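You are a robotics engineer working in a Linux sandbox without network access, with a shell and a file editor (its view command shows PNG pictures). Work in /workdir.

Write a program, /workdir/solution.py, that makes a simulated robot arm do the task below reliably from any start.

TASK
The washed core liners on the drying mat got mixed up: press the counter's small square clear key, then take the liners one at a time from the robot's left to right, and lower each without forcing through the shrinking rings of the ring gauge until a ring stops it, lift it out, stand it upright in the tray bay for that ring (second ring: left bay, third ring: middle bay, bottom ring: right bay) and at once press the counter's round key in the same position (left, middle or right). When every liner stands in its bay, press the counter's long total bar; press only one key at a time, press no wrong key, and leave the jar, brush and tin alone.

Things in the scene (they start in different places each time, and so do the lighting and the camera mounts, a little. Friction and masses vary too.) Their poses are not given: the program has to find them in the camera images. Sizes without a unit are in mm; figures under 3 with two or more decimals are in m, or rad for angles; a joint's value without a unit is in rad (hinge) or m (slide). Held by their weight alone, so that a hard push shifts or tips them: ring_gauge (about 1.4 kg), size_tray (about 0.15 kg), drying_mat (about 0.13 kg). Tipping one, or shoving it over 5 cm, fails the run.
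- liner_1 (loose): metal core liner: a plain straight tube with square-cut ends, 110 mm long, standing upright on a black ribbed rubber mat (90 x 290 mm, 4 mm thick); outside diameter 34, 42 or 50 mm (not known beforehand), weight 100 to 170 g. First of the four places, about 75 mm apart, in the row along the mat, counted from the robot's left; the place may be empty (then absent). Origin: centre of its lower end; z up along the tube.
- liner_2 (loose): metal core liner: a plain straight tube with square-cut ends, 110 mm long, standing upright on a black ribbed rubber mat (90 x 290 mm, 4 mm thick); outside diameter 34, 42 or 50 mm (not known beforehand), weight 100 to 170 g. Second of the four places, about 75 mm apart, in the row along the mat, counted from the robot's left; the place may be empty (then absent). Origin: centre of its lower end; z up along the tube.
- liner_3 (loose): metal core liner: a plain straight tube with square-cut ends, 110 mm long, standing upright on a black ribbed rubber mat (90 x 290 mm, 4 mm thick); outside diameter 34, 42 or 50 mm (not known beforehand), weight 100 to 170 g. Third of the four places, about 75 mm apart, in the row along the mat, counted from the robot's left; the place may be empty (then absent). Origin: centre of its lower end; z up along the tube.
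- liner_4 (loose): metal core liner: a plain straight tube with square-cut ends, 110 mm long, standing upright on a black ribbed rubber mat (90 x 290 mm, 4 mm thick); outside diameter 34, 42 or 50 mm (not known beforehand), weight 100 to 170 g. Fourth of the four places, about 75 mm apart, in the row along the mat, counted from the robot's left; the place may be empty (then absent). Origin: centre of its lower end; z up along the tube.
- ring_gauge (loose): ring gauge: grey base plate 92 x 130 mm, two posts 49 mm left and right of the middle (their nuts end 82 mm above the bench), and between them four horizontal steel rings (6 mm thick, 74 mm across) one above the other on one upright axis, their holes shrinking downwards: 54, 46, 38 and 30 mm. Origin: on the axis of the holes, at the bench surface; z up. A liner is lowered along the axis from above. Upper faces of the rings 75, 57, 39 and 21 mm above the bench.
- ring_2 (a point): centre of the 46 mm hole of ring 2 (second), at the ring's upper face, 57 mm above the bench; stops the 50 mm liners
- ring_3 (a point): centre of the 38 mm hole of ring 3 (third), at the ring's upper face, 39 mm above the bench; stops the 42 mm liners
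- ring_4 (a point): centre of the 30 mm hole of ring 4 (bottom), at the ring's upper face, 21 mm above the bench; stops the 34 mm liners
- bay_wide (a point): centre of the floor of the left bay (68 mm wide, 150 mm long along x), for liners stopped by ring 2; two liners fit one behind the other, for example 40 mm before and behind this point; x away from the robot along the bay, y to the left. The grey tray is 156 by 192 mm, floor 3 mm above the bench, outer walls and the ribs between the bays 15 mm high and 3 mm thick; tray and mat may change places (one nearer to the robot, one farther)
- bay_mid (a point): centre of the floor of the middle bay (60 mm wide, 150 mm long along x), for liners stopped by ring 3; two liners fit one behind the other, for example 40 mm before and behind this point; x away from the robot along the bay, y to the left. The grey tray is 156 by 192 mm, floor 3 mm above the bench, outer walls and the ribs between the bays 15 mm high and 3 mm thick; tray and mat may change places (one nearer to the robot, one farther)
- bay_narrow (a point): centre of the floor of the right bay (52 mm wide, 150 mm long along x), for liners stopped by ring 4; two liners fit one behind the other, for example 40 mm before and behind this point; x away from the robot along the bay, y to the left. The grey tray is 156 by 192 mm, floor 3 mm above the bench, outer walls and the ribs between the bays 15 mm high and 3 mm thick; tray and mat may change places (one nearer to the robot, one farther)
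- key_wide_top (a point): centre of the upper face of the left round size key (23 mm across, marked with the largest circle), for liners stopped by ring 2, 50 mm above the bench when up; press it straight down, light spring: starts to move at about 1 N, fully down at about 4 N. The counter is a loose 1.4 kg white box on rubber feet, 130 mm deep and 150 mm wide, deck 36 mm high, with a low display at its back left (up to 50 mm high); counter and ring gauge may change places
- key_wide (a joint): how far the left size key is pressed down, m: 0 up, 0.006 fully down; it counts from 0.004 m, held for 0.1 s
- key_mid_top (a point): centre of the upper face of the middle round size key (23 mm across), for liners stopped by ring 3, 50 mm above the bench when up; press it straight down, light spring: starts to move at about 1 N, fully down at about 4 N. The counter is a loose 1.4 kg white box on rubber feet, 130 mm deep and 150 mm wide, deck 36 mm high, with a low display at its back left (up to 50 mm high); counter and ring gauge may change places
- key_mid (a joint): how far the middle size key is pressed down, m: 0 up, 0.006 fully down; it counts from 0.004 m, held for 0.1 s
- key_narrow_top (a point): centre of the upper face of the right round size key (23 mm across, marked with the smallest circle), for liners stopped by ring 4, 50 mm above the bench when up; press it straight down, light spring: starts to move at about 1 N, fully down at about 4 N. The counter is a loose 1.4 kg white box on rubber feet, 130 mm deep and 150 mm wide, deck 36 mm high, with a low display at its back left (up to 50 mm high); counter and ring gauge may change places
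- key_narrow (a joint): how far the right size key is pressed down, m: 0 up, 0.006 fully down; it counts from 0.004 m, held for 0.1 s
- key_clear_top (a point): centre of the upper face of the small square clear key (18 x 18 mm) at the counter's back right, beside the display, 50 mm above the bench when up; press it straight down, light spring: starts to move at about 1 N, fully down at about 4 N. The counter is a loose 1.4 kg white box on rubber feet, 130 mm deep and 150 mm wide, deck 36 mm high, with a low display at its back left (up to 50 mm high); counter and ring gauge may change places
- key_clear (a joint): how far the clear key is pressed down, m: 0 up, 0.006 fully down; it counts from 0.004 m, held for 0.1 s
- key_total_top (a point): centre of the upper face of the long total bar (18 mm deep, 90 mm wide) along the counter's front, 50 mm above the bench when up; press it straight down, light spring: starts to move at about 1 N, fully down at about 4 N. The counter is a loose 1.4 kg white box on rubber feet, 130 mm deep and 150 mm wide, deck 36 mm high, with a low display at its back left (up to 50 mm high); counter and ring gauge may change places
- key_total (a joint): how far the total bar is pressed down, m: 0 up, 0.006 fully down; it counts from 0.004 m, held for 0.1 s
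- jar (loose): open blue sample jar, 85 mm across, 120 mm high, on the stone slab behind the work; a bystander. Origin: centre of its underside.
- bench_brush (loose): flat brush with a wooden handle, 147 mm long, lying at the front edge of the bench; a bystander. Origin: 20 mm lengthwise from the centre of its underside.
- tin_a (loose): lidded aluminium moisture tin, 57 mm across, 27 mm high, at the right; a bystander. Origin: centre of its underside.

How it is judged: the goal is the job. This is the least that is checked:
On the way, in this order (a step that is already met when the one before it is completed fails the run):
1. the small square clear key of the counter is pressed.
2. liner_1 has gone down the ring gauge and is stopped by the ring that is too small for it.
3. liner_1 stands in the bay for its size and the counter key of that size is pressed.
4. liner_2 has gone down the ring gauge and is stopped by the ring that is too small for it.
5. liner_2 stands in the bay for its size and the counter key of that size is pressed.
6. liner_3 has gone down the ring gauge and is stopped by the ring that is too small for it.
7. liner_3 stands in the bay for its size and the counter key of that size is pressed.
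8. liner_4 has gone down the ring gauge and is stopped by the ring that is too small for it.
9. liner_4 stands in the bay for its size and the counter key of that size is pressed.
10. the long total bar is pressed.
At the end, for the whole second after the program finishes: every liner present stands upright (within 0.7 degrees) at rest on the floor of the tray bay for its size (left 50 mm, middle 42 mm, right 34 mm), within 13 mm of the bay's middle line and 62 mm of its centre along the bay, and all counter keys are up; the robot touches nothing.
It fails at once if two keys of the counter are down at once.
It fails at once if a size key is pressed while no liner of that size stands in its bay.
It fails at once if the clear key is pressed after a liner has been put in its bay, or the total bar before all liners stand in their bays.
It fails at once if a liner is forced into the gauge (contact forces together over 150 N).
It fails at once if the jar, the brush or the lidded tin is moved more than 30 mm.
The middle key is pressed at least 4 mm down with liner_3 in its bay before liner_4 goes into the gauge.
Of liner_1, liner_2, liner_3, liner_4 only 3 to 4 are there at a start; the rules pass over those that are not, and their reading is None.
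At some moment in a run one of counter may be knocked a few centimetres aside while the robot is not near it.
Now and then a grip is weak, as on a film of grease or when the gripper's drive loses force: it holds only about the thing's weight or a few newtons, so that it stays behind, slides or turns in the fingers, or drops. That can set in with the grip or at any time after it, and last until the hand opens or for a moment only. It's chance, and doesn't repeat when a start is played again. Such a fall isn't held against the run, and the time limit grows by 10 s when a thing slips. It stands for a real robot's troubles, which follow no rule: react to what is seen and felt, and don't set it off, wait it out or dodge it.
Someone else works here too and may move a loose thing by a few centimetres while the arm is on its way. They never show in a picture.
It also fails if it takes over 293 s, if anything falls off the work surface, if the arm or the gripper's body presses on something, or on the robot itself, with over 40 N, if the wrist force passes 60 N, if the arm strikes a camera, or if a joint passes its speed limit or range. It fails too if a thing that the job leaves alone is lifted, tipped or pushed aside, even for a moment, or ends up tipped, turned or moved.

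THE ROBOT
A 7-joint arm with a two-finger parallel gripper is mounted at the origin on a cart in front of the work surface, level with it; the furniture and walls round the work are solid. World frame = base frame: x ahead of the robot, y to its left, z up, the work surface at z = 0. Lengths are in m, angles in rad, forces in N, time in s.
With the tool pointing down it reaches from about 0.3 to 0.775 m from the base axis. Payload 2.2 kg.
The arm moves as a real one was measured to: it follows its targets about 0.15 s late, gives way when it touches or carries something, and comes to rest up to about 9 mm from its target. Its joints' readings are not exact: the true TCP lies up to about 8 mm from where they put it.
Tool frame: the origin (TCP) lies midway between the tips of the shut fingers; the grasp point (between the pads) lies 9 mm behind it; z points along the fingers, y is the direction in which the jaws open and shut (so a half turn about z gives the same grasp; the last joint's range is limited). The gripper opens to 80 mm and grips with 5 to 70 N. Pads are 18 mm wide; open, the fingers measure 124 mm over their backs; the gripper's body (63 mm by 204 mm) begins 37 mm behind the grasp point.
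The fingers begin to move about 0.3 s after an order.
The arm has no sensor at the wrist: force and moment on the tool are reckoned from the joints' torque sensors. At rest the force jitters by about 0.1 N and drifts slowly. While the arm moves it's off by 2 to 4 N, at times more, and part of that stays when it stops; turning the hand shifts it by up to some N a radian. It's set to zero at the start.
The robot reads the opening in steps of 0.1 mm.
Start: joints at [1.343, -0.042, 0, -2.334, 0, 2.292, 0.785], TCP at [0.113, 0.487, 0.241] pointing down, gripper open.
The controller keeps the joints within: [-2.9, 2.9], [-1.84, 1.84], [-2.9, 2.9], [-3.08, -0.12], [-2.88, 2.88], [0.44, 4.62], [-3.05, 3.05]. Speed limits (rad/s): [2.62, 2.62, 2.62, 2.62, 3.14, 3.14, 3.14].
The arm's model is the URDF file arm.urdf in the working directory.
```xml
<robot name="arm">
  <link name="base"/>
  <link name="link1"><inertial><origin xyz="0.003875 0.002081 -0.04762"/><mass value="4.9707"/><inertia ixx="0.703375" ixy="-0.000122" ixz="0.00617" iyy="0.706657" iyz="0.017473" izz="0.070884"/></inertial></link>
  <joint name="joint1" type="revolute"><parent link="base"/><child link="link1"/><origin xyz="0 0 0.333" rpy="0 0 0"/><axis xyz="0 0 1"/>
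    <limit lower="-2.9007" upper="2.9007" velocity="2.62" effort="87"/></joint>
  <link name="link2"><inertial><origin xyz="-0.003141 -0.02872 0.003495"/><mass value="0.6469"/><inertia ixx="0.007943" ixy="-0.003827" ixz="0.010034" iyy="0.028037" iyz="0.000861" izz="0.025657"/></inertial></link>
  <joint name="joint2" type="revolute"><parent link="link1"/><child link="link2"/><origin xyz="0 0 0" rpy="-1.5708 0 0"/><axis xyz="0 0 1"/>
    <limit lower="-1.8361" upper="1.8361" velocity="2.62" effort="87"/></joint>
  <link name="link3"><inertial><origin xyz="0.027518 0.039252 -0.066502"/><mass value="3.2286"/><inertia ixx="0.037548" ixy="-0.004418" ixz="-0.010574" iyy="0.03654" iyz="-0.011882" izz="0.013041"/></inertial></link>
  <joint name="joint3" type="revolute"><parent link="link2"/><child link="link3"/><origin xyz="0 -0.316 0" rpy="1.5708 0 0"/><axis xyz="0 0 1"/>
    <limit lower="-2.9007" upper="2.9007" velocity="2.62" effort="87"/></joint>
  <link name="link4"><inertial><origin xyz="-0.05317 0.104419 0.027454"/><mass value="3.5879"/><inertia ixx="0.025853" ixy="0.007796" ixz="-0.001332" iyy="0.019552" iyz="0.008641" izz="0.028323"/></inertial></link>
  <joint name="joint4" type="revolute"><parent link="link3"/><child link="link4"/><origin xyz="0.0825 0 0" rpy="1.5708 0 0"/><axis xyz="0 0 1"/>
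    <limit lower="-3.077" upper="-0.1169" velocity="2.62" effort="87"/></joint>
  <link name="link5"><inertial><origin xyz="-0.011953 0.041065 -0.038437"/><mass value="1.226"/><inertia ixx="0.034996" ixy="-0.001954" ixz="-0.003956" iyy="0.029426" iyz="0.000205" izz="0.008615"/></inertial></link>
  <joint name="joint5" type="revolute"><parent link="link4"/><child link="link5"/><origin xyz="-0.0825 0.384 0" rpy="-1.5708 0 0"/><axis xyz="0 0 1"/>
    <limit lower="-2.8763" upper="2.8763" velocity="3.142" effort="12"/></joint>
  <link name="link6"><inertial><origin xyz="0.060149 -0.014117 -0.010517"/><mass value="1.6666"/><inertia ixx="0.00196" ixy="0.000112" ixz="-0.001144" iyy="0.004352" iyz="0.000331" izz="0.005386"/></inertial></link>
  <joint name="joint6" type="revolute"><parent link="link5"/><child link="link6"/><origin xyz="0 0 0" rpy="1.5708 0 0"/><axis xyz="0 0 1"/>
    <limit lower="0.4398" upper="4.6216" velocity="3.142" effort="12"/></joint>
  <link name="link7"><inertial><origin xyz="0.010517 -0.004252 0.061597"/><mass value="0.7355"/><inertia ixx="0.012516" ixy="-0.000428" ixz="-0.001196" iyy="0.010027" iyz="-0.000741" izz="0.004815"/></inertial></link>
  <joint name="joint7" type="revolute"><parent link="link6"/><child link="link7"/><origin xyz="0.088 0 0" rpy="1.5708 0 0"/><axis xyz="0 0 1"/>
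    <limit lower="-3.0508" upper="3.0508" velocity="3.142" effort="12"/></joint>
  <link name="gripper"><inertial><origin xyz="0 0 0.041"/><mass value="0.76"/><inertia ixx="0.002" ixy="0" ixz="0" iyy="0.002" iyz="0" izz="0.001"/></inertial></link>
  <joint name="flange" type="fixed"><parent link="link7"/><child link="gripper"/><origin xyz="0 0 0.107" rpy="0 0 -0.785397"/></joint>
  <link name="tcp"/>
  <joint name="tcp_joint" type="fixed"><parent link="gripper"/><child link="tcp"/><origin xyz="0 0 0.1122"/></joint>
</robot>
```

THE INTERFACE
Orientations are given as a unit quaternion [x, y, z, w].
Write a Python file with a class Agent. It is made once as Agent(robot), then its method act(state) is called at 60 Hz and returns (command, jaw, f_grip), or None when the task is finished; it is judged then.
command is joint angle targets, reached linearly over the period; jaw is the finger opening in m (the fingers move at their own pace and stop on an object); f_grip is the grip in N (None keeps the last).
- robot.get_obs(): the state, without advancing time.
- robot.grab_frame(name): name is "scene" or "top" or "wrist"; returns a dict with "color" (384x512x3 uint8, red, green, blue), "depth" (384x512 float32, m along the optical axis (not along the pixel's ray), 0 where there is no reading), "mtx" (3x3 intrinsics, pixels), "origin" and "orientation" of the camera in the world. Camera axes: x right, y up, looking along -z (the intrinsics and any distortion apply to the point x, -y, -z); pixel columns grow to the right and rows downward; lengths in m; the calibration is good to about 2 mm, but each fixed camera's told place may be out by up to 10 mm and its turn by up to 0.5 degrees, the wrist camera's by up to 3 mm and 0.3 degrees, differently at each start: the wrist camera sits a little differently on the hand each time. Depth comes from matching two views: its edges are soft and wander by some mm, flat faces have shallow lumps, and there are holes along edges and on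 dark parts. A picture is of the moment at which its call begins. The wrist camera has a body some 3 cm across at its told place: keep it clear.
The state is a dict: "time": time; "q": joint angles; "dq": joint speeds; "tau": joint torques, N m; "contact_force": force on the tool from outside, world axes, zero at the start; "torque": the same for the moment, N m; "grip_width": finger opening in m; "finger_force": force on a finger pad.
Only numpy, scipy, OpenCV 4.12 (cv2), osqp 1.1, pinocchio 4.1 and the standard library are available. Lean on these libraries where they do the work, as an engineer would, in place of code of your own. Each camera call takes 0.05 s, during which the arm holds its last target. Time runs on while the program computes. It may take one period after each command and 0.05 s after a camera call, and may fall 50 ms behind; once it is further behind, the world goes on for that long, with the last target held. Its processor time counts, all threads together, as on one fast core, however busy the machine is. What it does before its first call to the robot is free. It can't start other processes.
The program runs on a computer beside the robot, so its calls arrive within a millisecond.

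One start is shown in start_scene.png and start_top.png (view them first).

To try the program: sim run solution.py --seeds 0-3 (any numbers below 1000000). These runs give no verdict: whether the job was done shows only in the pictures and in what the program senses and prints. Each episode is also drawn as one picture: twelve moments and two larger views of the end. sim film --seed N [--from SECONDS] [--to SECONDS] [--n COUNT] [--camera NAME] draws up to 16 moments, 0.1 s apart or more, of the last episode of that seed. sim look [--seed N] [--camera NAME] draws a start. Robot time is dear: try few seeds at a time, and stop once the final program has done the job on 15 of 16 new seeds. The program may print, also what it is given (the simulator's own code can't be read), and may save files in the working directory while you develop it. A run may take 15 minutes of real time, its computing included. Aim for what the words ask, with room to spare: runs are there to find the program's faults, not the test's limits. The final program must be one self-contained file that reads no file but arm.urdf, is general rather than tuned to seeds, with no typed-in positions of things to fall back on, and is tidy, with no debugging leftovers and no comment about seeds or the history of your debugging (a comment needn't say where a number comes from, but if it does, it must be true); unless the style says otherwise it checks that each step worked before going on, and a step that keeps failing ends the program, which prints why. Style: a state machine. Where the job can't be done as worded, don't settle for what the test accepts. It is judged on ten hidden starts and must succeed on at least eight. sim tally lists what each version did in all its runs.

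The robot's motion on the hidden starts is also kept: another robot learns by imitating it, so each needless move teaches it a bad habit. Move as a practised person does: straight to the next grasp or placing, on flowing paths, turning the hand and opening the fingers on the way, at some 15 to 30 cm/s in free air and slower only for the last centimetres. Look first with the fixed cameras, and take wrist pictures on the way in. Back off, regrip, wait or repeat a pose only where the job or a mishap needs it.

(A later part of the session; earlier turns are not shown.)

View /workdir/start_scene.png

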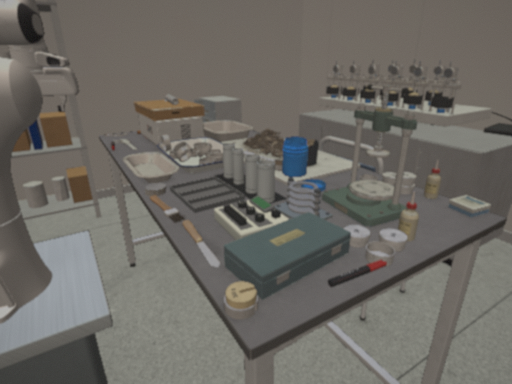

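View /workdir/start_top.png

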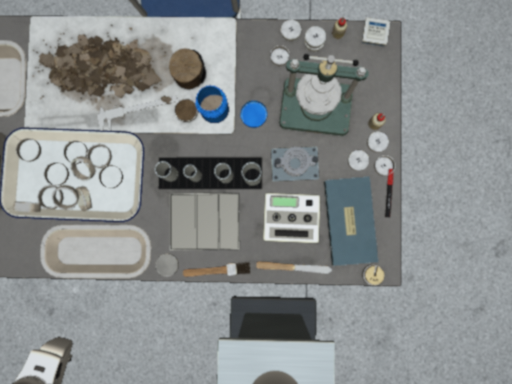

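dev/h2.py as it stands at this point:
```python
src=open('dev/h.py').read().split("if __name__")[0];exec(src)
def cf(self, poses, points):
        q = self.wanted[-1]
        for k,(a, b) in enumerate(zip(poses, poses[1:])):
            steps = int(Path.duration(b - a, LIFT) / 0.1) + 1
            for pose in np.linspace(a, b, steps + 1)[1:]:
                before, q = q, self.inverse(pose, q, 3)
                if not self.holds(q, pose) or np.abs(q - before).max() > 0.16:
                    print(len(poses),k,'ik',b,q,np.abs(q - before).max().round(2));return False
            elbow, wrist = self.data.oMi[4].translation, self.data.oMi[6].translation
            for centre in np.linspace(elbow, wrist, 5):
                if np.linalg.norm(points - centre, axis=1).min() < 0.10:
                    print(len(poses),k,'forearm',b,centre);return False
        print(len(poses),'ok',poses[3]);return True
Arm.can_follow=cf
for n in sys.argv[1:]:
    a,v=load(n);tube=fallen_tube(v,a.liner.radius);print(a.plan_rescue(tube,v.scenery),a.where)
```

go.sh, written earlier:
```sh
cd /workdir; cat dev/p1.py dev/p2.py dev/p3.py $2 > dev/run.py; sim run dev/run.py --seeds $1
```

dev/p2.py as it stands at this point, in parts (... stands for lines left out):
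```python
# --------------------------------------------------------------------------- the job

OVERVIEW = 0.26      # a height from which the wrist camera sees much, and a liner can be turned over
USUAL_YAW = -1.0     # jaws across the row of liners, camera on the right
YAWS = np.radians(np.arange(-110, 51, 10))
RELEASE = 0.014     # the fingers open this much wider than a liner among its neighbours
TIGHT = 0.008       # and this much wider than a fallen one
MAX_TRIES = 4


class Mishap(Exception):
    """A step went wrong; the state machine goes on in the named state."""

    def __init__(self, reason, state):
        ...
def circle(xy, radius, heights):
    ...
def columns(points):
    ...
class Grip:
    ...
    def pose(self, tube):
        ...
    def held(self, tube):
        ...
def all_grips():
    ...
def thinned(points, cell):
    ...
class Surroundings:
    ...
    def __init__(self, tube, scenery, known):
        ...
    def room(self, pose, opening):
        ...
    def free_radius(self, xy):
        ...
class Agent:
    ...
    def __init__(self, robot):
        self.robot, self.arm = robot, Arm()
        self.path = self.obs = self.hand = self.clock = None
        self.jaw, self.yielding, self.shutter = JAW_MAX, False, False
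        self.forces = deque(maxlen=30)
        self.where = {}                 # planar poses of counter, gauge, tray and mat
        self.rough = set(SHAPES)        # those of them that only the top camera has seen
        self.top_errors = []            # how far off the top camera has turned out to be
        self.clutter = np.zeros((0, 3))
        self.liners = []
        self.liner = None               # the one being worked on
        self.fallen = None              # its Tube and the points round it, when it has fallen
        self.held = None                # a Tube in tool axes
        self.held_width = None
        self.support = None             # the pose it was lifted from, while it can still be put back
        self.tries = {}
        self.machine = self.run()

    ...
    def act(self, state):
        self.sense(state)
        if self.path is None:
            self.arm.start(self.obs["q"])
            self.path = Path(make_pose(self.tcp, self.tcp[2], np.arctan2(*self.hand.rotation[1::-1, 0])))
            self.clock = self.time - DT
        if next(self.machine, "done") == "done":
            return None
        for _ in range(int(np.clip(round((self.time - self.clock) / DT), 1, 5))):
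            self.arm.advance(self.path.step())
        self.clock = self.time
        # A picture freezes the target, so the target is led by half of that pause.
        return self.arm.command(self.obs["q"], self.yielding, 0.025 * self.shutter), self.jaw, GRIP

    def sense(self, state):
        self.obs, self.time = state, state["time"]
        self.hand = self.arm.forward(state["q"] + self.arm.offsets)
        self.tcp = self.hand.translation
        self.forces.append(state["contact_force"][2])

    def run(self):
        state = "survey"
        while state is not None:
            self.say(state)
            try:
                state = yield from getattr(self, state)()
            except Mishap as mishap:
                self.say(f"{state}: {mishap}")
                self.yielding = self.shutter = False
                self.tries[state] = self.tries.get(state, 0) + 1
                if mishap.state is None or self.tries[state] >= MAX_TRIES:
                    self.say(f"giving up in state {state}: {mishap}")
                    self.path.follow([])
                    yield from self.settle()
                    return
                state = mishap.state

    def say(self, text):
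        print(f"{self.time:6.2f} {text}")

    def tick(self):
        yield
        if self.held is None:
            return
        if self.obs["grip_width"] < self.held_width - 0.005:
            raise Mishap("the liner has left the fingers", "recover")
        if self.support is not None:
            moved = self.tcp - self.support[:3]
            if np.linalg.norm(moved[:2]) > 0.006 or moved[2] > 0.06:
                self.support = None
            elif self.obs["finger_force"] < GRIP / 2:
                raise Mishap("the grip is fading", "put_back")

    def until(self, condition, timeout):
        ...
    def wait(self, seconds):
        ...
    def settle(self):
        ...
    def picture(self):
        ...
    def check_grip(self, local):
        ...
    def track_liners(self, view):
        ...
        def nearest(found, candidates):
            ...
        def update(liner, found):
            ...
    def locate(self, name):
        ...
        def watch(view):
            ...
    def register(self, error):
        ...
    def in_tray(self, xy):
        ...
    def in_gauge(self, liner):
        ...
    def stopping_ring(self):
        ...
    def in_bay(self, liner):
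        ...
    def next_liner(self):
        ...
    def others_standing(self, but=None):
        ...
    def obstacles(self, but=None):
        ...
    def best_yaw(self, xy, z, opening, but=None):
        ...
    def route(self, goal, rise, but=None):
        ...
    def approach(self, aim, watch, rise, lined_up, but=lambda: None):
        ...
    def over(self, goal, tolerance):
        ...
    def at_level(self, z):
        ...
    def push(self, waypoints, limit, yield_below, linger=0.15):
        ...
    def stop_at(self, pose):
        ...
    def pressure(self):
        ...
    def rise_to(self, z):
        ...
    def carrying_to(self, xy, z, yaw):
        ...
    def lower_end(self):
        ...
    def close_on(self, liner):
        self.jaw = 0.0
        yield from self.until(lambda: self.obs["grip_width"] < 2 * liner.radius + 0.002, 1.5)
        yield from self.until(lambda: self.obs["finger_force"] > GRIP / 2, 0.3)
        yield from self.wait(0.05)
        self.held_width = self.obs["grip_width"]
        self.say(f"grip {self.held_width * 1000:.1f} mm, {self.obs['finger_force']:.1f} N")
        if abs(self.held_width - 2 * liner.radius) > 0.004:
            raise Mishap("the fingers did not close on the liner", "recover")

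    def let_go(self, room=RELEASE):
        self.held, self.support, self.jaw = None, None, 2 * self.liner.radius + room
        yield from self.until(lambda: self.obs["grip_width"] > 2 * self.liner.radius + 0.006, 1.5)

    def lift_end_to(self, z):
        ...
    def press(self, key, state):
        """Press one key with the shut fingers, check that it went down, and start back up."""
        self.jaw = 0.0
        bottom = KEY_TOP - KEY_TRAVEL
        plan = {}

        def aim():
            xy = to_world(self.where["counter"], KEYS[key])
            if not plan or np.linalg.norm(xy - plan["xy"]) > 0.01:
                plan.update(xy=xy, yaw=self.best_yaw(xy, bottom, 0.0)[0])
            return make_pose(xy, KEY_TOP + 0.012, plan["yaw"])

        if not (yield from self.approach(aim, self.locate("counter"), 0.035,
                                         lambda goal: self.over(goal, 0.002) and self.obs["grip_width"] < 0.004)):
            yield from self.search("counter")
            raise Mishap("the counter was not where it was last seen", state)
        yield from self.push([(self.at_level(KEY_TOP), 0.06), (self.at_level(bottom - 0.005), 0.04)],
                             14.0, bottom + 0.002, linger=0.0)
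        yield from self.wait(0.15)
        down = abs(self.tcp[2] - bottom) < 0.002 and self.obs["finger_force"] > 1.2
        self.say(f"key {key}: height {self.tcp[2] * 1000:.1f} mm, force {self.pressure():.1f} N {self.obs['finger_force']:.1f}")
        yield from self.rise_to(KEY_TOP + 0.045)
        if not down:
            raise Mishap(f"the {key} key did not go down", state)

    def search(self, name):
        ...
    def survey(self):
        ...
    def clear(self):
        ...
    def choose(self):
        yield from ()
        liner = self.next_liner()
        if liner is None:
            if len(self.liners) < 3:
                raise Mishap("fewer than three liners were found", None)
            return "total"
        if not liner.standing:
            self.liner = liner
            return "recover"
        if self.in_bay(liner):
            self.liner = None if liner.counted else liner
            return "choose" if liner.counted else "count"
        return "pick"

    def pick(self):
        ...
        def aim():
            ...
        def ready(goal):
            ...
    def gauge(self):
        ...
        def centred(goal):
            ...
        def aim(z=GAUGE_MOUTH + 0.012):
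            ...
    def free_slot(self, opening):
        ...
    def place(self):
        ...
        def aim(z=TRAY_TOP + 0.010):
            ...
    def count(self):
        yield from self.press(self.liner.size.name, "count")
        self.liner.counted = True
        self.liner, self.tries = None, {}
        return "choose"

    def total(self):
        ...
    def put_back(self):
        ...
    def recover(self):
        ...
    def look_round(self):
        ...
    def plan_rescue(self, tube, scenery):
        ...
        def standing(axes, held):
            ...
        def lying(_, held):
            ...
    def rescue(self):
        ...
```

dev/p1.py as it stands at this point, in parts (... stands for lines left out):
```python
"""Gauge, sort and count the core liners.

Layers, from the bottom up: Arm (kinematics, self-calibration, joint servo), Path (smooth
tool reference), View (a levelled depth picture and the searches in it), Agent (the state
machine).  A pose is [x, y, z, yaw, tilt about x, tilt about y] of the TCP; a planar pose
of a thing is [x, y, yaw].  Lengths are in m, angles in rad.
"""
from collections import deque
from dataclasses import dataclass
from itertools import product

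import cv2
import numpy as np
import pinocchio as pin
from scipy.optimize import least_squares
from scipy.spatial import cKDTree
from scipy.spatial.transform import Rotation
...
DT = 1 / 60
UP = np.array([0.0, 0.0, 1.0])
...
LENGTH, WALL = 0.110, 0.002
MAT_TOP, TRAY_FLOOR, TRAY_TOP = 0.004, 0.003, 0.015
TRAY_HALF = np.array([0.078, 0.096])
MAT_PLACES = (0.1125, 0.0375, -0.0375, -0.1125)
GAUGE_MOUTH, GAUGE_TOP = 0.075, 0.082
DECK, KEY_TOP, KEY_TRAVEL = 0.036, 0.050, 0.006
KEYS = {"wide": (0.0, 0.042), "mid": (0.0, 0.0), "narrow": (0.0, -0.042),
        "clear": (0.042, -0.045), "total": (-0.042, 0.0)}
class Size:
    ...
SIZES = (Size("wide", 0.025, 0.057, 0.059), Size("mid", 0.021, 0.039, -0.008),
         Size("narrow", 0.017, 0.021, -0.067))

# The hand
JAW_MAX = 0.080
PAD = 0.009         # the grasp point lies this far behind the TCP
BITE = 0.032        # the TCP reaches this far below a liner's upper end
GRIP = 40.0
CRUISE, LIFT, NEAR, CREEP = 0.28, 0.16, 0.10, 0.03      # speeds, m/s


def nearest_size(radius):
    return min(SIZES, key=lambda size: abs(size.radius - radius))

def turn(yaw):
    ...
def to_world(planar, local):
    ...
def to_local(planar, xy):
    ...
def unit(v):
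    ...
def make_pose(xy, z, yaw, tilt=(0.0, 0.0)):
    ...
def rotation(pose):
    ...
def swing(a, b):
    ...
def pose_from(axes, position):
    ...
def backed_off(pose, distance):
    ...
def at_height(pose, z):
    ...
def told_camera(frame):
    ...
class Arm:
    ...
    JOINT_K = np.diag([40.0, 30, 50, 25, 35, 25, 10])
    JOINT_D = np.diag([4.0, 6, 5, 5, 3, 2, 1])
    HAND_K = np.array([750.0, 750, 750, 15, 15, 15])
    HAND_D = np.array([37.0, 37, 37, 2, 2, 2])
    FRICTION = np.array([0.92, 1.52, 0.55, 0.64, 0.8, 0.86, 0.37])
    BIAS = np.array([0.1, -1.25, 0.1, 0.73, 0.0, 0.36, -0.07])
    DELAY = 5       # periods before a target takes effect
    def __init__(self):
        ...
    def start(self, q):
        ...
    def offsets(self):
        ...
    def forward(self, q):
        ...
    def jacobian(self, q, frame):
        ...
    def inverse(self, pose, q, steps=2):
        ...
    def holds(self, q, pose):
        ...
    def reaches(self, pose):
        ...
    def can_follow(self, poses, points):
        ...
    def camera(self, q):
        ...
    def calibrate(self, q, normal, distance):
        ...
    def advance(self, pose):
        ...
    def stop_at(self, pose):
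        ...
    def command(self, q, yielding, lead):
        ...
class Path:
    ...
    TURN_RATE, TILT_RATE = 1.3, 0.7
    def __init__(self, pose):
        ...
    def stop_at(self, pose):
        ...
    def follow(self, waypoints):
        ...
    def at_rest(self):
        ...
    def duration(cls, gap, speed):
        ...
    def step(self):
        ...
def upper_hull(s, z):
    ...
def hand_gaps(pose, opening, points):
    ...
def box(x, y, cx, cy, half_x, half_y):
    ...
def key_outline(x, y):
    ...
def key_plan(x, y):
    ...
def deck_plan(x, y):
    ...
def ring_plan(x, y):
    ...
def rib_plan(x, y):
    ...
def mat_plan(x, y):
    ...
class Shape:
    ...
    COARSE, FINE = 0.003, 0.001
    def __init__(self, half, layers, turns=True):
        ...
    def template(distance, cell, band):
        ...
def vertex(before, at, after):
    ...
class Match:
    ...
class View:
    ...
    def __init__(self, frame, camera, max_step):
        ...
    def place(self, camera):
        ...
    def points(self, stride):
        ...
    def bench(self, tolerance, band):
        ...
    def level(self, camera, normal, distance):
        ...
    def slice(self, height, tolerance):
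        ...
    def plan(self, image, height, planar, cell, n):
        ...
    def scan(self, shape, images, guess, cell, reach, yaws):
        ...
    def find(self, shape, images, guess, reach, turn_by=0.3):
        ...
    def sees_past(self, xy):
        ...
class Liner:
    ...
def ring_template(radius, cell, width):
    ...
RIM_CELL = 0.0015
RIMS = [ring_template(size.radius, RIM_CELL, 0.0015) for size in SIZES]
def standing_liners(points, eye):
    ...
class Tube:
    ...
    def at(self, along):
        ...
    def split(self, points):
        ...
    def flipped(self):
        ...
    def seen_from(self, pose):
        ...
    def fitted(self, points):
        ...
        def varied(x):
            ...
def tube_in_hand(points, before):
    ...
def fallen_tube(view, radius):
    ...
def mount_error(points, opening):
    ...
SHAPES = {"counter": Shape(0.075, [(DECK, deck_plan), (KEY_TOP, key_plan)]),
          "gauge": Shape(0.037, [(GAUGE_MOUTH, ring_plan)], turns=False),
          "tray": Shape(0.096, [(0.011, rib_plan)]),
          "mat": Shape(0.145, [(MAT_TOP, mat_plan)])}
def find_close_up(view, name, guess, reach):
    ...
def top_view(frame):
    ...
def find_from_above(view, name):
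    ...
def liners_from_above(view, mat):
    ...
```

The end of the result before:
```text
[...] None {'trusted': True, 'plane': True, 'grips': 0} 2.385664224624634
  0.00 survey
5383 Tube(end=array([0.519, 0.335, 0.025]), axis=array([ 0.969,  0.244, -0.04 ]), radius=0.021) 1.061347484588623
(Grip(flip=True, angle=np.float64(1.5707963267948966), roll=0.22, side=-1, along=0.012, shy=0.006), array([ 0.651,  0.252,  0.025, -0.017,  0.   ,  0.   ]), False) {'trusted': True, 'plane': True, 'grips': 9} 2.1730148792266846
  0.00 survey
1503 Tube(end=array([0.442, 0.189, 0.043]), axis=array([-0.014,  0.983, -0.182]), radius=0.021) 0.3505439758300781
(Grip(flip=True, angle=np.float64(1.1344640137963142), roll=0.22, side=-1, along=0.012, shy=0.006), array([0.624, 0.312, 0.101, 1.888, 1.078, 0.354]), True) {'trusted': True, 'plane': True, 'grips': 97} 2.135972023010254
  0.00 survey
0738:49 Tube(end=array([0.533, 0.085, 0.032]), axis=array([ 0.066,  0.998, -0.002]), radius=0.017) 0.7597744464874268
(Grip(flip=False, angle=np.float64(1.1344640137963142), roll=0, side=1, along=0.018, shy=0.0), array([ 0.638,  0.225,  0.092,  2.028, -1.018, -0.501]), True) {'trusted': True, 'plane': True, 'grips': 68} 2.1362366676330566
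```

```bash
cd /workdir; python - <<'E'
def rep(a,b):
    global p
    assert p.count(a)==1,(a,p.count(a));p=p.replace(a,b)
p=open('dev/p2.py').read()
i=p.index("    def run(self)");j=p.index("    def say(")
p=p[:i]+'''    def run(self):
        state, trouble = "survey", "it makes no progress"
        while state is not None:
            self.say(state)
            self.visits[state] += state != "choose"
            if self.visits[state] > MAX_VISITS:
                trouble = f"{state} was tried {MAX_VISITS} times; last trouble: {trouble}"
                break
            try:
                state = yield from getattr(self, state)()
            except Mishap as mishap:
                self.say(f"{state}: {mishap}")
                self.yielding = self.shutter = False
                state, trouble = mishap.state, str(mishap)
                if state is None:
                    break
        else:
            return
        self.say(f"giving up: {trouble}")
        self.held = None
        self.path.follow([])
        yield from self.settle()

'''+p[j:]
rep("        self.tries = {}\n","        self.visits = Counter()         # of each state, since the last liner was counted\n")
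rep("        self.liner, self.tries = None, {}\n","        self.liner = None\n        self.visits.clear()\n")
rep("MAX_TRIES = 4","MAX_VISITS = 6")
rep("self.jaw, GRIP\n","self.jaw, self.grip\n")
rep("self.jaw, self.yielding, self.shutter = JAW_MAX, False, False","self.jaw, self.grip, self.yielding, self.shutter = JAW_MAX, GRIP, False, False")
rep('''        if self.support is not None:
            moved''','''        if self.obs["finger_force"] < GRIP / 2:
            self.grip = FULL_GRIP
        if self.support is not None:
            moved''')
rep('''        self.jaw = 0.0
        yield from self.until(lambda: self.obs["grip_width"] < 2''','''        self.jaw = 0.0
        yield from self.until(lambda: self.obs["grip_width"] < 2''')
rep("        self.held, self.support, self.jaw = None, None, 2 * self.liner.radius + room\n","        self.held, self.support = None, None\n        self.jaw, self.grip = 2 * self.liner.radius + room, GRIP\n")
open('dev/p2.py','w').write(p)
p=open('dev/p1.py').read()
rep("GRIP = 40.0","GRIP, FULL_GRIP = 40.0, 70.0")
rep("import deque","import Counter, deque")
open('dev/p1.py','w').write(p)
E
time sh dev/go.sh 5-10 dev/inj.py | grep -v -E " tube |key (mid|narrow|wide)|stopped at|set down|grip [0-9]|drawn"
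```

```text
seed 5: ran (21.95 s, 1.3 s of it while the program computed)
  peaks (forces smoothed over 0.04 s; joint_speed as a share of its limit): {'wrist_N': 21.82, 'joint_speed': 0.51}
  printed:
    inject ['gauge', 1, 0.36667375053969925]
      3.95 key clear: height 44.4 mm, force 9.5 N 5.1
    8.08 ff 0.0 at [0.492 0.284 0.215] gauge
      8.38 gauge: the liner has left the fingers
      9.97 plan (Grip(flip=True, angle=np.float64(1.361356816555577), roll=-0.22, side=-1, along=0.012, shy=0.006), array([0.4665033 , 0.09774589, 0.10137626, 1.93255263, 1.27324528,
           0.48180787]), True) Tube(end=array([0.51640789, 0.34576203, 0.02442585]), axis=array([ 0.98922994,  0.14117649, -0.03864355]), radius=0.021)
     16.64 rescue: the liner has left the fingers
     20.11 rescue: there is no room to take hold of the fallen liner
     20.11 giving up: there is no room to take hold of the fallen liner
    data/run_5383.pkl
seed 6: ran (138.17 s, 11.54 s of it while the program computed)
  peaks (forces smoothed over 0.04 s; joint_speed as a share of its limit): {'wrist_N': 10.18, 'joint_speed': 0.54}; upsets: ['counter knocked at 8.9 s']
  printed:
    inject ['place', 2, 0.5769517881103503]
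      4.38 key clear: height 44.3 mm, force 6.2 N 3.5
      7.78 pick: the grip is fading
    7.88 ff 70.2 at [0.645 0.293 0.085] put_back
     11.13 pick: the grip is fading
     25.83 pick: the grip is fading
    33.57 ff 0.0 at [0.425 0.148 0.147] place
     33.85 place: the liner has left the fingers
     36.30 plan (Grip(flip=True, angle=np.float64(1.1344640137963142), roll=0, side=-1, along=0.055, shy=0.0), array([ 0.62772126,  0.22426072,  0.01984323,  1.5586561 , -0.43630016,
            0.00529704]), False) Tube(end=array([0.45445482, 0.18537576, 0.04326227]), axis=array([ 0.1341542 ,  0.97369893, -0.18415493]), radius=0.021)
     53.50 plan (Grip(flip=True, angle=np.float64(1.1344640137963142), roll=-0.22, side=1, along=0.055, shy=0.006), array([ 0.62778283,  0.22933176,  0.02528108,  1.5586561 ,  0.43630016,
           -0.00529704]), False) Tube(end=array([0.62797016, 0.17435666, 0.02467401]), axis=array([ 0.01105375,  0.99992763, -0.00474786]), radius=0.021)
     70.63 plan (Grip(flip=True, angle=np.float64(1.1344640137963142), roll=-0.22, side=1, along=0.055, shy=0.006), array([ 0.62778283,  0.22933176,  0.02528108,  1.5586561 ,  0.43630016,
           -0.00529704]), False) Tube(end=array([0.62816606, 0.17067464, 0.02474699]), axis=array([ 0.01118928,  0.99992586, -0.00480321]), radius=0.021)
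     88.03 plan (Grip(flip=True, angle=np.float64(1.1344640137963142), roll=-0.22, side=1, along=0.055, shy=0.006), array([ 0.62778283,  0.22933176,  0.02528108,  1.5586561 ,  0.43630016,
           -0.00529704]), False) Tube(end=array([0.62830808, 0.17119205, 0.02456195]), axis=array([ 0.00992891,  0.9999488 , -0.00195515]), radius=0.021)
    104.83 plan (Grip(flip=True, angle=np.float64(1.1344640137963142), roll=-0.22, side=1, along=0.055, shy=0.006), array([ 0.62778283,  0.22933176,  0.02528108,  1.5586561 ,  0.43630016,
           -0.00529704]), False) Tube(end=array([0.62840735, 0.17123966, 0.02452384]), axis=array([ 0.00854947,  0.99996046, -0.00244634]), radius=0.021)
    121.16 plan (Grip(flip=True, angle=np.float64(1.1344640137963142), roll=-0.22, side=1, along=0.055, shy=0.006), array([ 0.62778283,  0.22933176,  0.02528108,  1.5586561 ,  0.43630016,
           -0.00529704]), False) Tube(end=array([0.62844228, 0.17139685, 0.02470652]), axis=array([ 0.00842489,  0.99995079, -0.00523737]), radius=0.021)
    136.21 giving up: look_round was tried 6 times; last trouble: the liner has left the fingers
    data/run_1503.pkl
seed 7: ran (40.21 s, 1.04 s of it while the program computed)
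  peaks (forces smoothed over 0.04 s; joint_speed as a share of its limit): {'wrist_N': 14.35, 'joint_speed': 0.4}; upsets: ['counter knocked at 14.3 s']
  printed:
    inject ['gauge', 3, 0.8070492850893574]
      3.97 key clear: height 44.3 mm, force 9.1 N 5.1
     31.33 pick: the grip is fading
    35.92 ff 7.5 at [0.564 0.043 0.204] gauge
     36.27 gauge: the liner has left the fingers
     37.95 rescue: there is no room to take hold of the fallen liner
     37.95 giving up: there is no room to take hold of the fallen liner
    data/run_7750.pkl
seed 8: ran (51.13 s, 0.48 s of it while the program computed)
  peaks (forces smoothed over 0.04 s; joint_speed as a share of its limit): {'wrist_N': 14.11, 'joint_speed': 0.53}; upsets: ['ring_gauge was moved 16 mm at 2.6 s', 'counter knocked at 28.6 s']
  printed:
    inject ['place', 3, 0.5071163833450338]
      3.92 key clear: height 44.6 mm, force 10.8 N 5.6
      7.31 pick: the grip is fading
    11.44 ff 29.9 at [0.63  0.218 0.207] gauge
    11.56 ff 70.2 at [0.63  0.19  0.217] gauge
    36.39 ff 6.7 at [0.549 0.09  0.207] place
     36.73 place: the liner has left the fingers
     48.71 key total: height 44.6 mm, force 10.4 N 5.8
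     49.41 finished; counted mid, mid, wide
    data/run_5539.pkl
seed 9: ran (74.74 s, 1.24 s of it while the program computed)
  peaks (forces smoothed over 0.04 s; joint_speed as a share of its limit): {'wrist_N': 13.58, 'joint_speed': 0.57}; upsets: ['size_tray was moved 22 mm at 5.6 s', 'counter knocked at 48.0 s']
  printed:
    inject ['gauge', 3, 0.6992062759992996]
      4.35 key clear: height 44.5 mm, force 6.8 N 3.5
    32.13 ff 6.7 at [ 0.482 -0.012  0.18 ] gauge
     32.48 gauge: the liner has left the fingers
     34.57 plan (Grip(flip=True, angle=np.float64(0.7853981633974483), roll=0.22, side=-1, along=0.018, shy=0.006), array([0.4681961 , 0.3060597 , 0.09387868, 1.80678469, 0.76362986,
           0.18362929]), True) Tube(end=array([ 0.37867995, -0.0570681 ,  0.02476769]), axis=array([ 6.7558910e-02,  9.9771528e-01, -1.2057606e-04]), radius=0.025)
     39.50 rescue: the fingers met something beside the fallen liner
     43.37 plan (Grip(flip=False, angle=np.float64(0.7853981633974483), roll=-0.22, side=-1, along=0.018, shy=0.006), array([0.46837433, 0.30609456, 0.09387868, 1.72114787, 0.77653768,
           0.11764143]), True) Tube(end=array([0.38678005, 0.05212888, 0.02475607]), axis=array([-6.95921425e-02, -9.97575306e-01, -6.65390584e-04]), radius=0.025)
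     72.47 key total: height 44.2 mm, force 6.6 N 4.3
     73.17 finished; counted narrow, mid, wide
    data/run_4743.pkl
seed 10: ran (26.1 s, 0.92 s of it while the program computed)
  peaks (forces smoothed over 0.04 s; joint_speed as a share of its limit): {'wrist_N': 17.8, 'joint_speed': 0.38}
  printed:
    inject ['gauge', 2, 0.8622746798163547]
      4.35 key clear: height 44.2 mm, force 5.9 N 3.4
    20.22 ff 7.4 at [0.515 0.021 0.196] gauge
     20.58 gauge: the liner has left the fingers
     24.24 rescue: there is no room to take hold of the fallen liner
     24.24 giving up: there is no room to take hold of the fallen liner
    data/run_9634.pkl
6 run

real	6m28.289s
user	0m0.073s
sys	0m0.036s
```

```bash
cd /workdir; python - <<'E'
import cv2,numpy as np
cv2.imwrite('data/b.png',np.vstack([np.hstack([cv2.imread(f'pics/film_26_{k}.png')[675:,:600] for k in r]) for r in ((5,6),(7,10))]))
E
ls pics | tail -8; python dev/show.py 1503 7.4 8.2 2 | cut -c1-170; python dev/show.py 1503 10.9 11.7 3 | cut -c1-170;  python dev/show.py 4743 38.4 39.6 6 | cut -c1-170; python dev/show.py 5383 13.5 16.8 8 | cut -c1-170; python dev/h2.py 1503 | tail -40
```

```text
film_20_6.png
film_26_10.png
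film_26_5.png
film_26_6.png
film_26_7.png
film_26_8.png
film_26_9.png
film_9_0.png
7.42 [645.5 292.4  82.3] ref[645.2 293.1  82.4] yaw-0.87 e[-1.2 -0.2  2.9  0.  -3.8 -0.5 -0.7] F[-0.4 -6.2  1.9] w57.1 ff0 
7.45 [645.5 292.4  82.3] ref[645.2 293.1  82.4] yaw-0.87 e[-1.2 -0.2  2.8  0.  -3.7 -0.4 -0.7] F[-0.5 -6.2  2. ] w53.8 ff0 
7.48 [645.5 292.5  82.3] ref[645.2 293.1  82.4] yaw-0.87 e[-1.1 -0.2  2.7  0.  -3.6 -0.5 -0.7] F[-0.6 -6.5  1.8] w50.7 ff0 
7.52 [645.4 292.6  82.3] ref[645.2 293.1  82.4] yaw-0.87 e[-1.2 -0.2  2.5  0.  -3.5 -0.5 -0.7] F[-0.4 -6.4  2.1] w47.4 ff0 
7.55 [645.4 292.6  82.3] ref[645.2 293.1  82.4] yaw-0.87 e[-1.2 -0.2  2.4  0.  -3.3 -0.5 -0.7] F[-0.3 -6.5  1.9] w43.9 ff0 
7.58 [645.4 292.6  82.3] ref[645.2 293.1  82.4] yaw-0.87 e[-1.1 -0.2  2.4  0.  -3.2 -0.5 -0.7] F[-0.9 -6.9  1.4] w41.4 ff40 
7.62 [645.4 292.6  82.3] ref[645.2 293.1  82.4] yaw-0.87 e[-1.2 -0.2  2.4  0.  -3.  -0.5 -0.7] F[-0.6 -6.7  1.6] w41.2 ff40 
7.63 ## grip 41.2 mm, 40.0 N
7.65 [645.4 292.6  82.3] ref[645.2 293.1  82.5] yaw-0.87 e[-1.2 -0.2  2.4  0.  -2.9 -0.5 -0.7] F[-0.5 -6.6  1.8] w41.2 ff40 
7.68 [645.4 292.7  82.3] ref[645.2 293.1  82.8] yaw-0.87 e[-1.2 -0.2  2.3  0.  -2.9 -0.5 -0.7] F[-0.5 -6.6  1.8] w41.2 ff40 
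7.72 [645.4 292.6  82.3] ref[645.2 293.1  83.4] yaw-0.87 e[-1.2 -0.2  2.3  0.  -2.9 -0.5 -0.7] F[-0.4 -6.6  2. ] w41.2 ff40 
7.75 [645.4 292.6  82.3] ref[645.2 293.1  84.6] yaw-0.87 e[-1.2 -0.5  2.3 -0.  -2.9 -0.7 -0.7] F[-0.4 -6.7  1.8] w41.2 ff40 
7.78 ## pick: the grip is fading
7.78 ## put_back
7.78 [645.4 292.7  82.4] ref[645.2 293.1  85.5] yaw-0.87 e[-1.2 -5.4  2.3 -0.8 -2.8 -4.9 -0.7] F[-0.5 -6.6  0.8] w41.5 ff17 
7.82 [645.4 292.7  82.7] ref[645.2 293.1  85.4] yaw-0.87 e[-1.2 -4.9  2.3 -0.8 -2.8 -4.4 -0.7] F[ 0.  -6.3  0.3] w41.7 ff8 
7.85 [645.4 292.7  83.6] ref[645.2 293.1  85.2] yaw-0.87 e[-1.2 -3.5  2.2 -0.8 -2.7 -2.9 -0.7] F[-0.4 -5.7 -0.2] w41.9 ff7 
7.88 [645.4 292.8  84.6] ref[645.2 293.1  84.9] yaw-0.87 e[-1.2 -1.7  2.1 -0.8 -2.6 -0.9 -0.7] F[-0.4 -5.3  1. ] w41.1 ff70 
7.92 [645.6 292.9  85.5] ref[645.2 293.1  84.6] yaw-0.87 e[-1.2 -0.1  2.  -0.8 -2.6 -0.2 -0.7] F[-0.8 -6.   0.5] w40.9 ff70 
7.95 [645.6 293.1  85.8] ref[645.2 293.1  84.2] yaw-0.87 e[-1.2  0.7  1.9 -0.7 -2.6  0.1 -0.7] F[-0.5 -5.9  1.3] w40.9 ff70 
7.98 [645.6 293.1  85.7] ref[645.2 293.1  83.8] yaw-0.87 e[-1.2  1.1  1.8 -0.5 -2.6  0.6 -0.7] F[-0.7 -5.9  0.3] w40.9 ff70 
8.02 [645.4 293.   85.3] ref[645.2 293.1  83.4] yaw-0.87 e[-1.2  1.3  1.8 -0.3 -2.6  1.2 -0.7] F[-0.1 -6.   0.6] w40.9 ff70 
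8.05 [645.3 293.   84.8] ref[645.2 293.1  83. ] yaw-0.87 e[-1.2  1.2  1.8 -0.2 -2.5  1.8 -0.7] F[-0.8 -6.2  0.4] w40.9 ff70 
8.08 [645.2 292.9  84.4] ref[645.2 293.1  82.7] yaw-0.87 e[-1.2  1.2  1.8 -0.3 -2.3  2.  -0.7] F[-2.  -6.7  1.9] w40.9 ff70 
8.12 [645.2 292.9  84.4] ref[645.2 293.1  82.5] yaw-0.87 e[-1.2  1.9  1.8 -0.2 -2.3  2.5 -0.7] F[-1.5 -6.2  2.7] w40.9 ff70 
8.15 ## recover
8.15 [645.2 292.9  84.4] ref[645.2 293.1  82.4] yaw-0.87 e[-1.2  3.3  1.8  0.  -2.2  3.7 -0.7] F[-1.6 -6.1  3.4] w40.9 ff70 
8.18 [645.3 292.9  84.4] ref[645.2 293.1  82.4] yaw-0.87 e[-1.2  3.3  1.8  0.  -2.2  3.6 -0.7] F[-1.4 -6.1  3.5] w41.2 ff40 
errors [ 0.  12.9  0.7  5.5 23.5 -7.4 -0.   3.5  1.3 -2.6  2.1] cpu [   0.     1.2    2.5 8456.1]
10.93 [647.5 298.8  83.1] ref[647.6 298.1  82.8] yaw-0.87 e[-0.7  0.6 -0.1  0.5 -1.  -1.1  2.9] F[-2.  -6.   0.8] w41.4 ff40 
10.95 ## grip 41.4 mm, 40.0 N
10.98 [647.5 298.8  83.1] ref[647.6 298.1  83. ] yaw-0.87 e[-0.7  0.6 -0.2  0.5 -1.1 -1.1  2.8] F[-2.3 -5.9  1. ] w41.4 ff40 
11.03 [647.5 298.8  83.1] ref[647.6 298.1  83.8] yaw-0.87 e[-0.7  0.6 -0.2  0.5 -1.  -1.1  2.8] F[-2.2 -5.9  1. ] w41.4 ff40 
11.08 [647.5 298.8  83.1] ref[647.6 298.1  85.8] yaw-0.87 e[-0.7 -0.  -0.2  0.4 -1.  -1.6  2.7] F[-2.6 -6.5  1.3] w41.2 ff40 
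11.13 ## pick: the grip is fading
11.13 ## put_back
11.13 [647.4 298.7  83.4] ref[647.6 298.1  88. ] yaw-0.87 e[-0.6 -8.  -0.2 -1.  -1.1 -7.6  2.6] F[-2.4 -6.4 -0.2] w41.5 ff19 
11.18 [647.3 298.6  84.6] ref[647.6 298.1  87.8] yaw-0.87 e[-0.5 -5.9 -0.1 -1.  -1.  -4.5  2.6] F[-1.5 -6.4 -1.3] w41.5 ff17 
11.23 [647.3 298.5  86.9] ref[647.6 298.1  87.3] yaw-0.87 e[-0.4 -2.1 -0.2 -0.9 -1.  -0.3  2.5] F[-0.4 -6.2  0.7] w41.5 ff17 
11.28 [647.7 298.6  88.6] ref[647.6 298.1  86.5] yaw-0.87 e[-0.4  1.  -0.2 -0.8 -1.   1.2  2.4] F[-0.3 -6.3  0.9] w41.5 ff17 
11.33 [647.8 298.6  88.8] ref[647.6 298.1  85.6] yaw-0.87 e[-0.4  2.4 -0.2 -0.6 -1.   2.1  2.3] F[-0.4 -6.5  0.4] w41.5 ff17 
11.38 [647.4 298.5  87.8] ref[647.6 298.1  84.6] yaw-0.87 e[-0.3  2.5 -0.1 -0.3 -1.   3.4  2.3] F[-0.7 -6.4  0.3] w41.5 ff17 
11.43 [647.1 298.3  86.1] ref[647.6 298.1  83.8] yaw-0.87 e[-0.3  1.6 -0.2 -0.  -1.   3.8  2.2] F[-0.5 -6.3  0.6] w41.5 ff17 
11.48 [646.9 298.2  84.1] ref[647.6 298.1  83.3] yaw-0.87 e[-0.3  0.1 -0.2  0.2 -1.   2.6  2.2] F[-0.2 -6.1  0.3] w41.5 ff17 
11.53 ## recover
11.53 [647.  298.2  82.5] ref[647.6 298.1  83.2] yaw-0.87 e[-0.3 -0.5 -0.1  0.5 -1.1  0.7  2.2] F[ 0.1 -6.1  2.3] w41.5 ff17 
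11.58 [647.2 298.3  82.3] ref[647.6 298.1  83.2] yaw-0.87 e[-0.3 -1.  -0.2  0.5 -1.  -0.9  2.2] F[-0.6 -6.5  0.1] w41.5 ff17 
11.63 [647.2 298.3  82.3] ref[647.6 298.1  83.2] yaw-0.87 e[-0.3 -1.  -0.2  0.5 -1.  -0.9  2.1] F[-0.3 -6.3  0.5] w41.5 ff17 
11.68 [647.2 298.3  82.3] ref[647.6 298.1  83.2] yaw-0.87 e[-0.3 -1.  -0.1  0.5 -1.  -0.9  2. ] F[-0.3 -6.3  0.5] w41.5 ff17 
errors [ 0.  12.9  0.7  5.5 23.5 -7.4 -0.   3.5  1.3 -2.6  2.1] cpu [   0.     1.2    2.5 8456.1]
38.47 [379.8  75.8  63.3] ref[378.9  73.7  62.3] yaw1.41 e[-0.8 -2.9 -0.  -3.1  1.5  0.6 -1.6] F[-0.5  0.3 -1.6] w58.0 ff0 
38.57 [379.6  74.2  62.7] ref[379.2  69.6  58.2] yaw1.41 e[-2.6  0.9 -0.1 -2.1 -2.   3.3  1.2] F[-0.1  0.6 -1. ] w58.0 ff0 
38.67 [379.6  69.5  58.8] ref[379.5  64.   52.7] yaw1.40 e[-2.3  3.7 -0.1  0.1 -1.6  2.5  0.8] F[-0.1  1.6 -1.5] w58.0 ff0 
38.77 [379.7  63.2  52.5] ref[380.   59.   47.8] yaw1.40 e[-0.4  2.3 -0.2  0.9  0.1  0.6 -0.3] F[-0.9 -0.5 -1. ] w58.0 ff0 
38.87 [379.6  57.8  46.6] ref[380.5  55.1  44. ] yaw1.40 e[ 1.4 -0.2 -0.2  1.4  1.6 -1.6 -1.5] F[ 0.5  1.8 -1.8] w58.0 ff0 
38.97 [380.   54.1  42.7] ref[381.   51.5  40.5] yaw1.40 e[ 1.4 -0.7 -0.2  1.5  1.9 -2.3 -1.9] F[ 0.1  1.8 -0.9] w58.0 ff0 
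39.07 [380.9  51.   39.8] ref[381.5  47.9  37. ] yaw1.40 e[ 0.3  0.4 -0.2  0.9  1.2 -1.3 -1.3] F[ 0.5  2.1 -1. ] w58.0 ff0 
39.17 [381.6  47.6  36.9] ref[382.   44.3  33.6] yaw1.40 e[-0.4  1.6 -0.2  0.8  0.5 -0.4 -0.6] F[1.  1.  0.1] w58.0 ff0 
39.27 [382.   43.9  33.4] ref[382.4  40.7  30.1] yaw1.40 e[-0.3  1.8 -0.2  1.2  0.4 -0.3 -0.5] F[ 0.9 -0.1 -0.8] w58.0 ff0 
39.37 [382.3  40.2  29.8] ref[382.9  37.2  26.7] yaw1.40 e[ 0.1  1.2 -0.2  1.2  0.7 -0.5 -0.7] F[ 0.7 -0.2 -0.9] w58.0 ff0 
39.47 [382.9  36.7  26.2] ref[383.3  34.5  24.1] yaw1.40 e[ 0.5  0.3 -0.2  0.6  0.9 -0.8 -0.7] F[-1.9  4.2  4.4] w58.0 ff2 
39.50 ## rescue: the fingers met something beside the fallen liner
39.50 ## recover
39.57 [383.2  36.7  25.5] ref[383.3  34.4  24.8] yaw1.40 e[-4.5  3.3 -1.2  0.4 -5.7  0.3  2.3] F[-7.1  4.9 12.7] w58.0 ff6 
errors [  0.   11.    3.6   7.   21.4 -11.    0.   -0.6  -2.3   0.1   0.7] cpu [   0.     1.3   79.  1971.2]
13.62 [623.5 352.8  56.3] ref[622.4 352.1  51.5] yaw0.17 e[-2.  -1.5 -0.2 -1.8  0.6 -0.5 -0.8] F[ 5.1 -3.1 -0. ] w49.9 ff0 
13.76 [621.9 353.   47.9] ref[620.6 353.3  44.9] yaw0.17 e[-0.6 -3.  -0.  -2.6  0.3 -0.9  0.1] F[ 5.3 -3.  -1. ] w49.9 ff0 
13.89 [620.6 353.6  42.9] ref[618.7 354.5  38.6] yaw0.17 e[ 0.7 -1.1  0.  -3.1  0.3  1.4 -1.2] F[ 6.  -2.7  0. ] w49.9 ff0 
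14.03 [618.3 355.3  37.1] ref[616.9 355.6  32.3] yaw0.17 e[-0.4  0.2  0.  -1.7  0.4  1.6 -2.1] F[ 5.  -3.   1.6] w49.9 ff0 
14.16 [616.  356.8  30. ] ref[615.1 356.8  26. ] yaw0.17 e[-1.3 -0.4  0.  -0.7  0.5 -0.1 -1.5] F[ 4.5 -2.3 -0.3] w49.9 ff0 
14.29 [614.9 358.1  24.2] ref[613.6 357.8  20.7] yaw0.17 e[-0.6 -0.5  0.  -1.7 -1.6 -0.8 -0.6] F[ 5.7 -1.5  1.2] w49.9 ff1 
14.43 [614.4 359.2  22.1] ref[612.9 358.2  18.2] yaw0.17 e[-0.3  2.1  0.  -3.  -1.6  1.7 -1.3] F[ 5.2 -1.3  1.6] w49.9 ff1 
14.56 [614.2 359.4  21.5] ref[612.8 358.3  18. ] yaw0.17 e[-0.   3.2 -0.1 -3.4 -1.   3.1 -1.6] F[ 5.2 -1.   2.6] w49.9 ff1 
14.69 [614.1 359.3  21.5] ref[612.8 358.3  18. ] yaw0.17 e[ 0.   3.3 -0.1 -3.2 -1.   3.2 -1.6] F[ 5.8 -0.9  3.1] w49.9 ff2 
14.82 [614.  360.   21.5] ref[612.8 358.3  18. ] yaw0.17 e[ 0.   3.2 -1.2 -3.1 -1.   2.3 -1.6] F[5.9 2.9 5.9] w47.8 ff4 
14.96 [613.9 360.7  21.6] ref[612.8 358.3  18. ] yaw0.17 e[-0.   3.3 -2.3 -3.1 -1.1  1.1 -1.6] F[4.5 0.2 7.6] w45.3 ff41 
15.09 [613.8 360.7  21.6] ref[612.8 358.3  18. ] yaw0.17 e[-0.   3.2 -2.3 -3.1 -1.1  1.2 -1.6] F[4.3 0.3 7.6] w45.3 ff41 
15.22 [613.8 360.7  21.6] ref[612.8 358.3  18. ] yaw0.17 e[-0.   3.2 -2.3 -3.1 -1.1  1.2 -1.6] F[4.3 0.2 7.7] w45.3 ff41 
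15.36 [613.8 360.7  21.6] ref[612.8 358.3  18. ] yaw0.17 e[-0.   3.2 -2.3 -3.1 -1.1  1.1 -1.6] F[4.2 0.3 7.5] w45.3 ff41 
15.49 [613.9 360.7  21.6] ref[612.8 358.3  18. ] yaw0.17 e[-0.   3.3 -2.3 -3.1 -1.1  1.1 -1.6] F[4.2 0.3 7.6] w45.3 ff41 
15.62 [613.9 360.7  21.6] ref[612.8 358.3  18. ] yaw0.17 e[-0.   3.2 -2.3 -3.1 -1.1  1.1 -1.6] F[4.2 0.3 7.7] w45.3 ff41 
15.76 [613.9 360.7  21.6] ref[612.8 358.3  18. ] yaw0.17 e[-0.   3.2 -2.3 -3.1 -1.1  1.1 -1.6] F[4.1 0.5 7.4] w45.3 ff41 
15.89 [613.9 360.7  21.6] ref[612.8 358.3  18. ] yaw0.17 e[-0.   3.2 -2.3 -3.1 -1.1  1.2 -1.6] F[4.  0.6 7.4] w45.3 ff41 
16.02 ## grip 45.3 mm, 40.8 N
16.02 [613.9 360.7  21.6] ref[612.8 358.3  18. ] yaw0.17 e[ 0.   3.2 -2.3 -3.1 -1.1  1.1 -1.6] F[4.  0.7 7.5] w45.3 ff41 
16.16 [613.9 360.6  21.6] ref[613.3 357.9  19.8] yaw0.17 e[-0.   2.9 -2.3 -3.1 -1.2  0.8 -1.6] F[3.8 1.4 7.4] w45.3 ff41 
16.29 [614.  360.5  21.9] ref[615.5 356.6  27.3] yaw0.17 e[-1.4 -2.  -2.3 -3.  -2.6 -3.6 -0.9] F[ 6.8  6.4 -2.2] w45.3 ff40 
16.43 [614.1 360.6  22.8] ref[618.9 354.3  39.3] yaw0.17 e[ -5.6 -14.7  -2.3  -2.   -6.4 -16.2  -6.5] F[  7.4   9.4 -16.5] w45.0 ff36 
16.56 [613.8 359.8  25.3] ref[622.5 352.   51.9] yaw0.17 e[ -9.5 -30.1  -2.3  -3.7  -9.7 -20.9  -5.4] F[  1.5   8.1 -17.6] w44.1 ff37 
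16.64 ## rescue: the liner has left the fingers
16.64 ## recover
16.69 [615.7 357.3  40.4] ref[624.4 350.8  58.2] yaw0.17 e[ -9.3 -33.9  -2.1 -15.   -9.1   4.2  -2.2] F[ 1.8  0.5 -3.7] w30.3 ff0 
errors [ 0.  11.4 -1.   5.8 19.4 -8.3  0.   0.7 -1.2  1.2  1.3] cpu [   0.     1.    76.5 2355.2]
  0.00 survey
6 0 ik [ 0.637  0.305  0.26  -1.49  -0.791  0.181] [ 0.576  1.005 -0.004 -0.839 -0.45   1.304  2.868] 0.3
6 ok [ 0.628  0.259  0.017  1.561 -0.613  0.006]
6 ok [ 0.628  0.263  0.022  1.561 -0.613  0.006]
6 ok [ 0.627  0.263  0.022 -1.532 -0.44   0.21 ]
11 7 ik [ 0.618  0.352  0.12   1.781 -1.11  -0.236] [ 0.771  1.395 -0.    -0.537 -0.935  1.264 -0.195] 0.18
11 ok [ 0.627  0.263  0.022 -1.532 -0.44   0.21 ]
(Grip(flip=True, angle=np.float64(1.1344640137963142), roll=-0.22, side=1, along=0.018, shy=0.006), array([ 0.628,  0.225,  0.095,  1.781, -1.11 , -0.236]), True) {'counter': array([ 0.637, -0.014, -0.056]), 'gauge': array([ 0.471, -0.031,  0.   ]), 'tray': array([ 0.458,  0.207, -0.041]), 'mat': array([ 0.627,  0.191, -0.012])}
```

View /workdir/data/b.png

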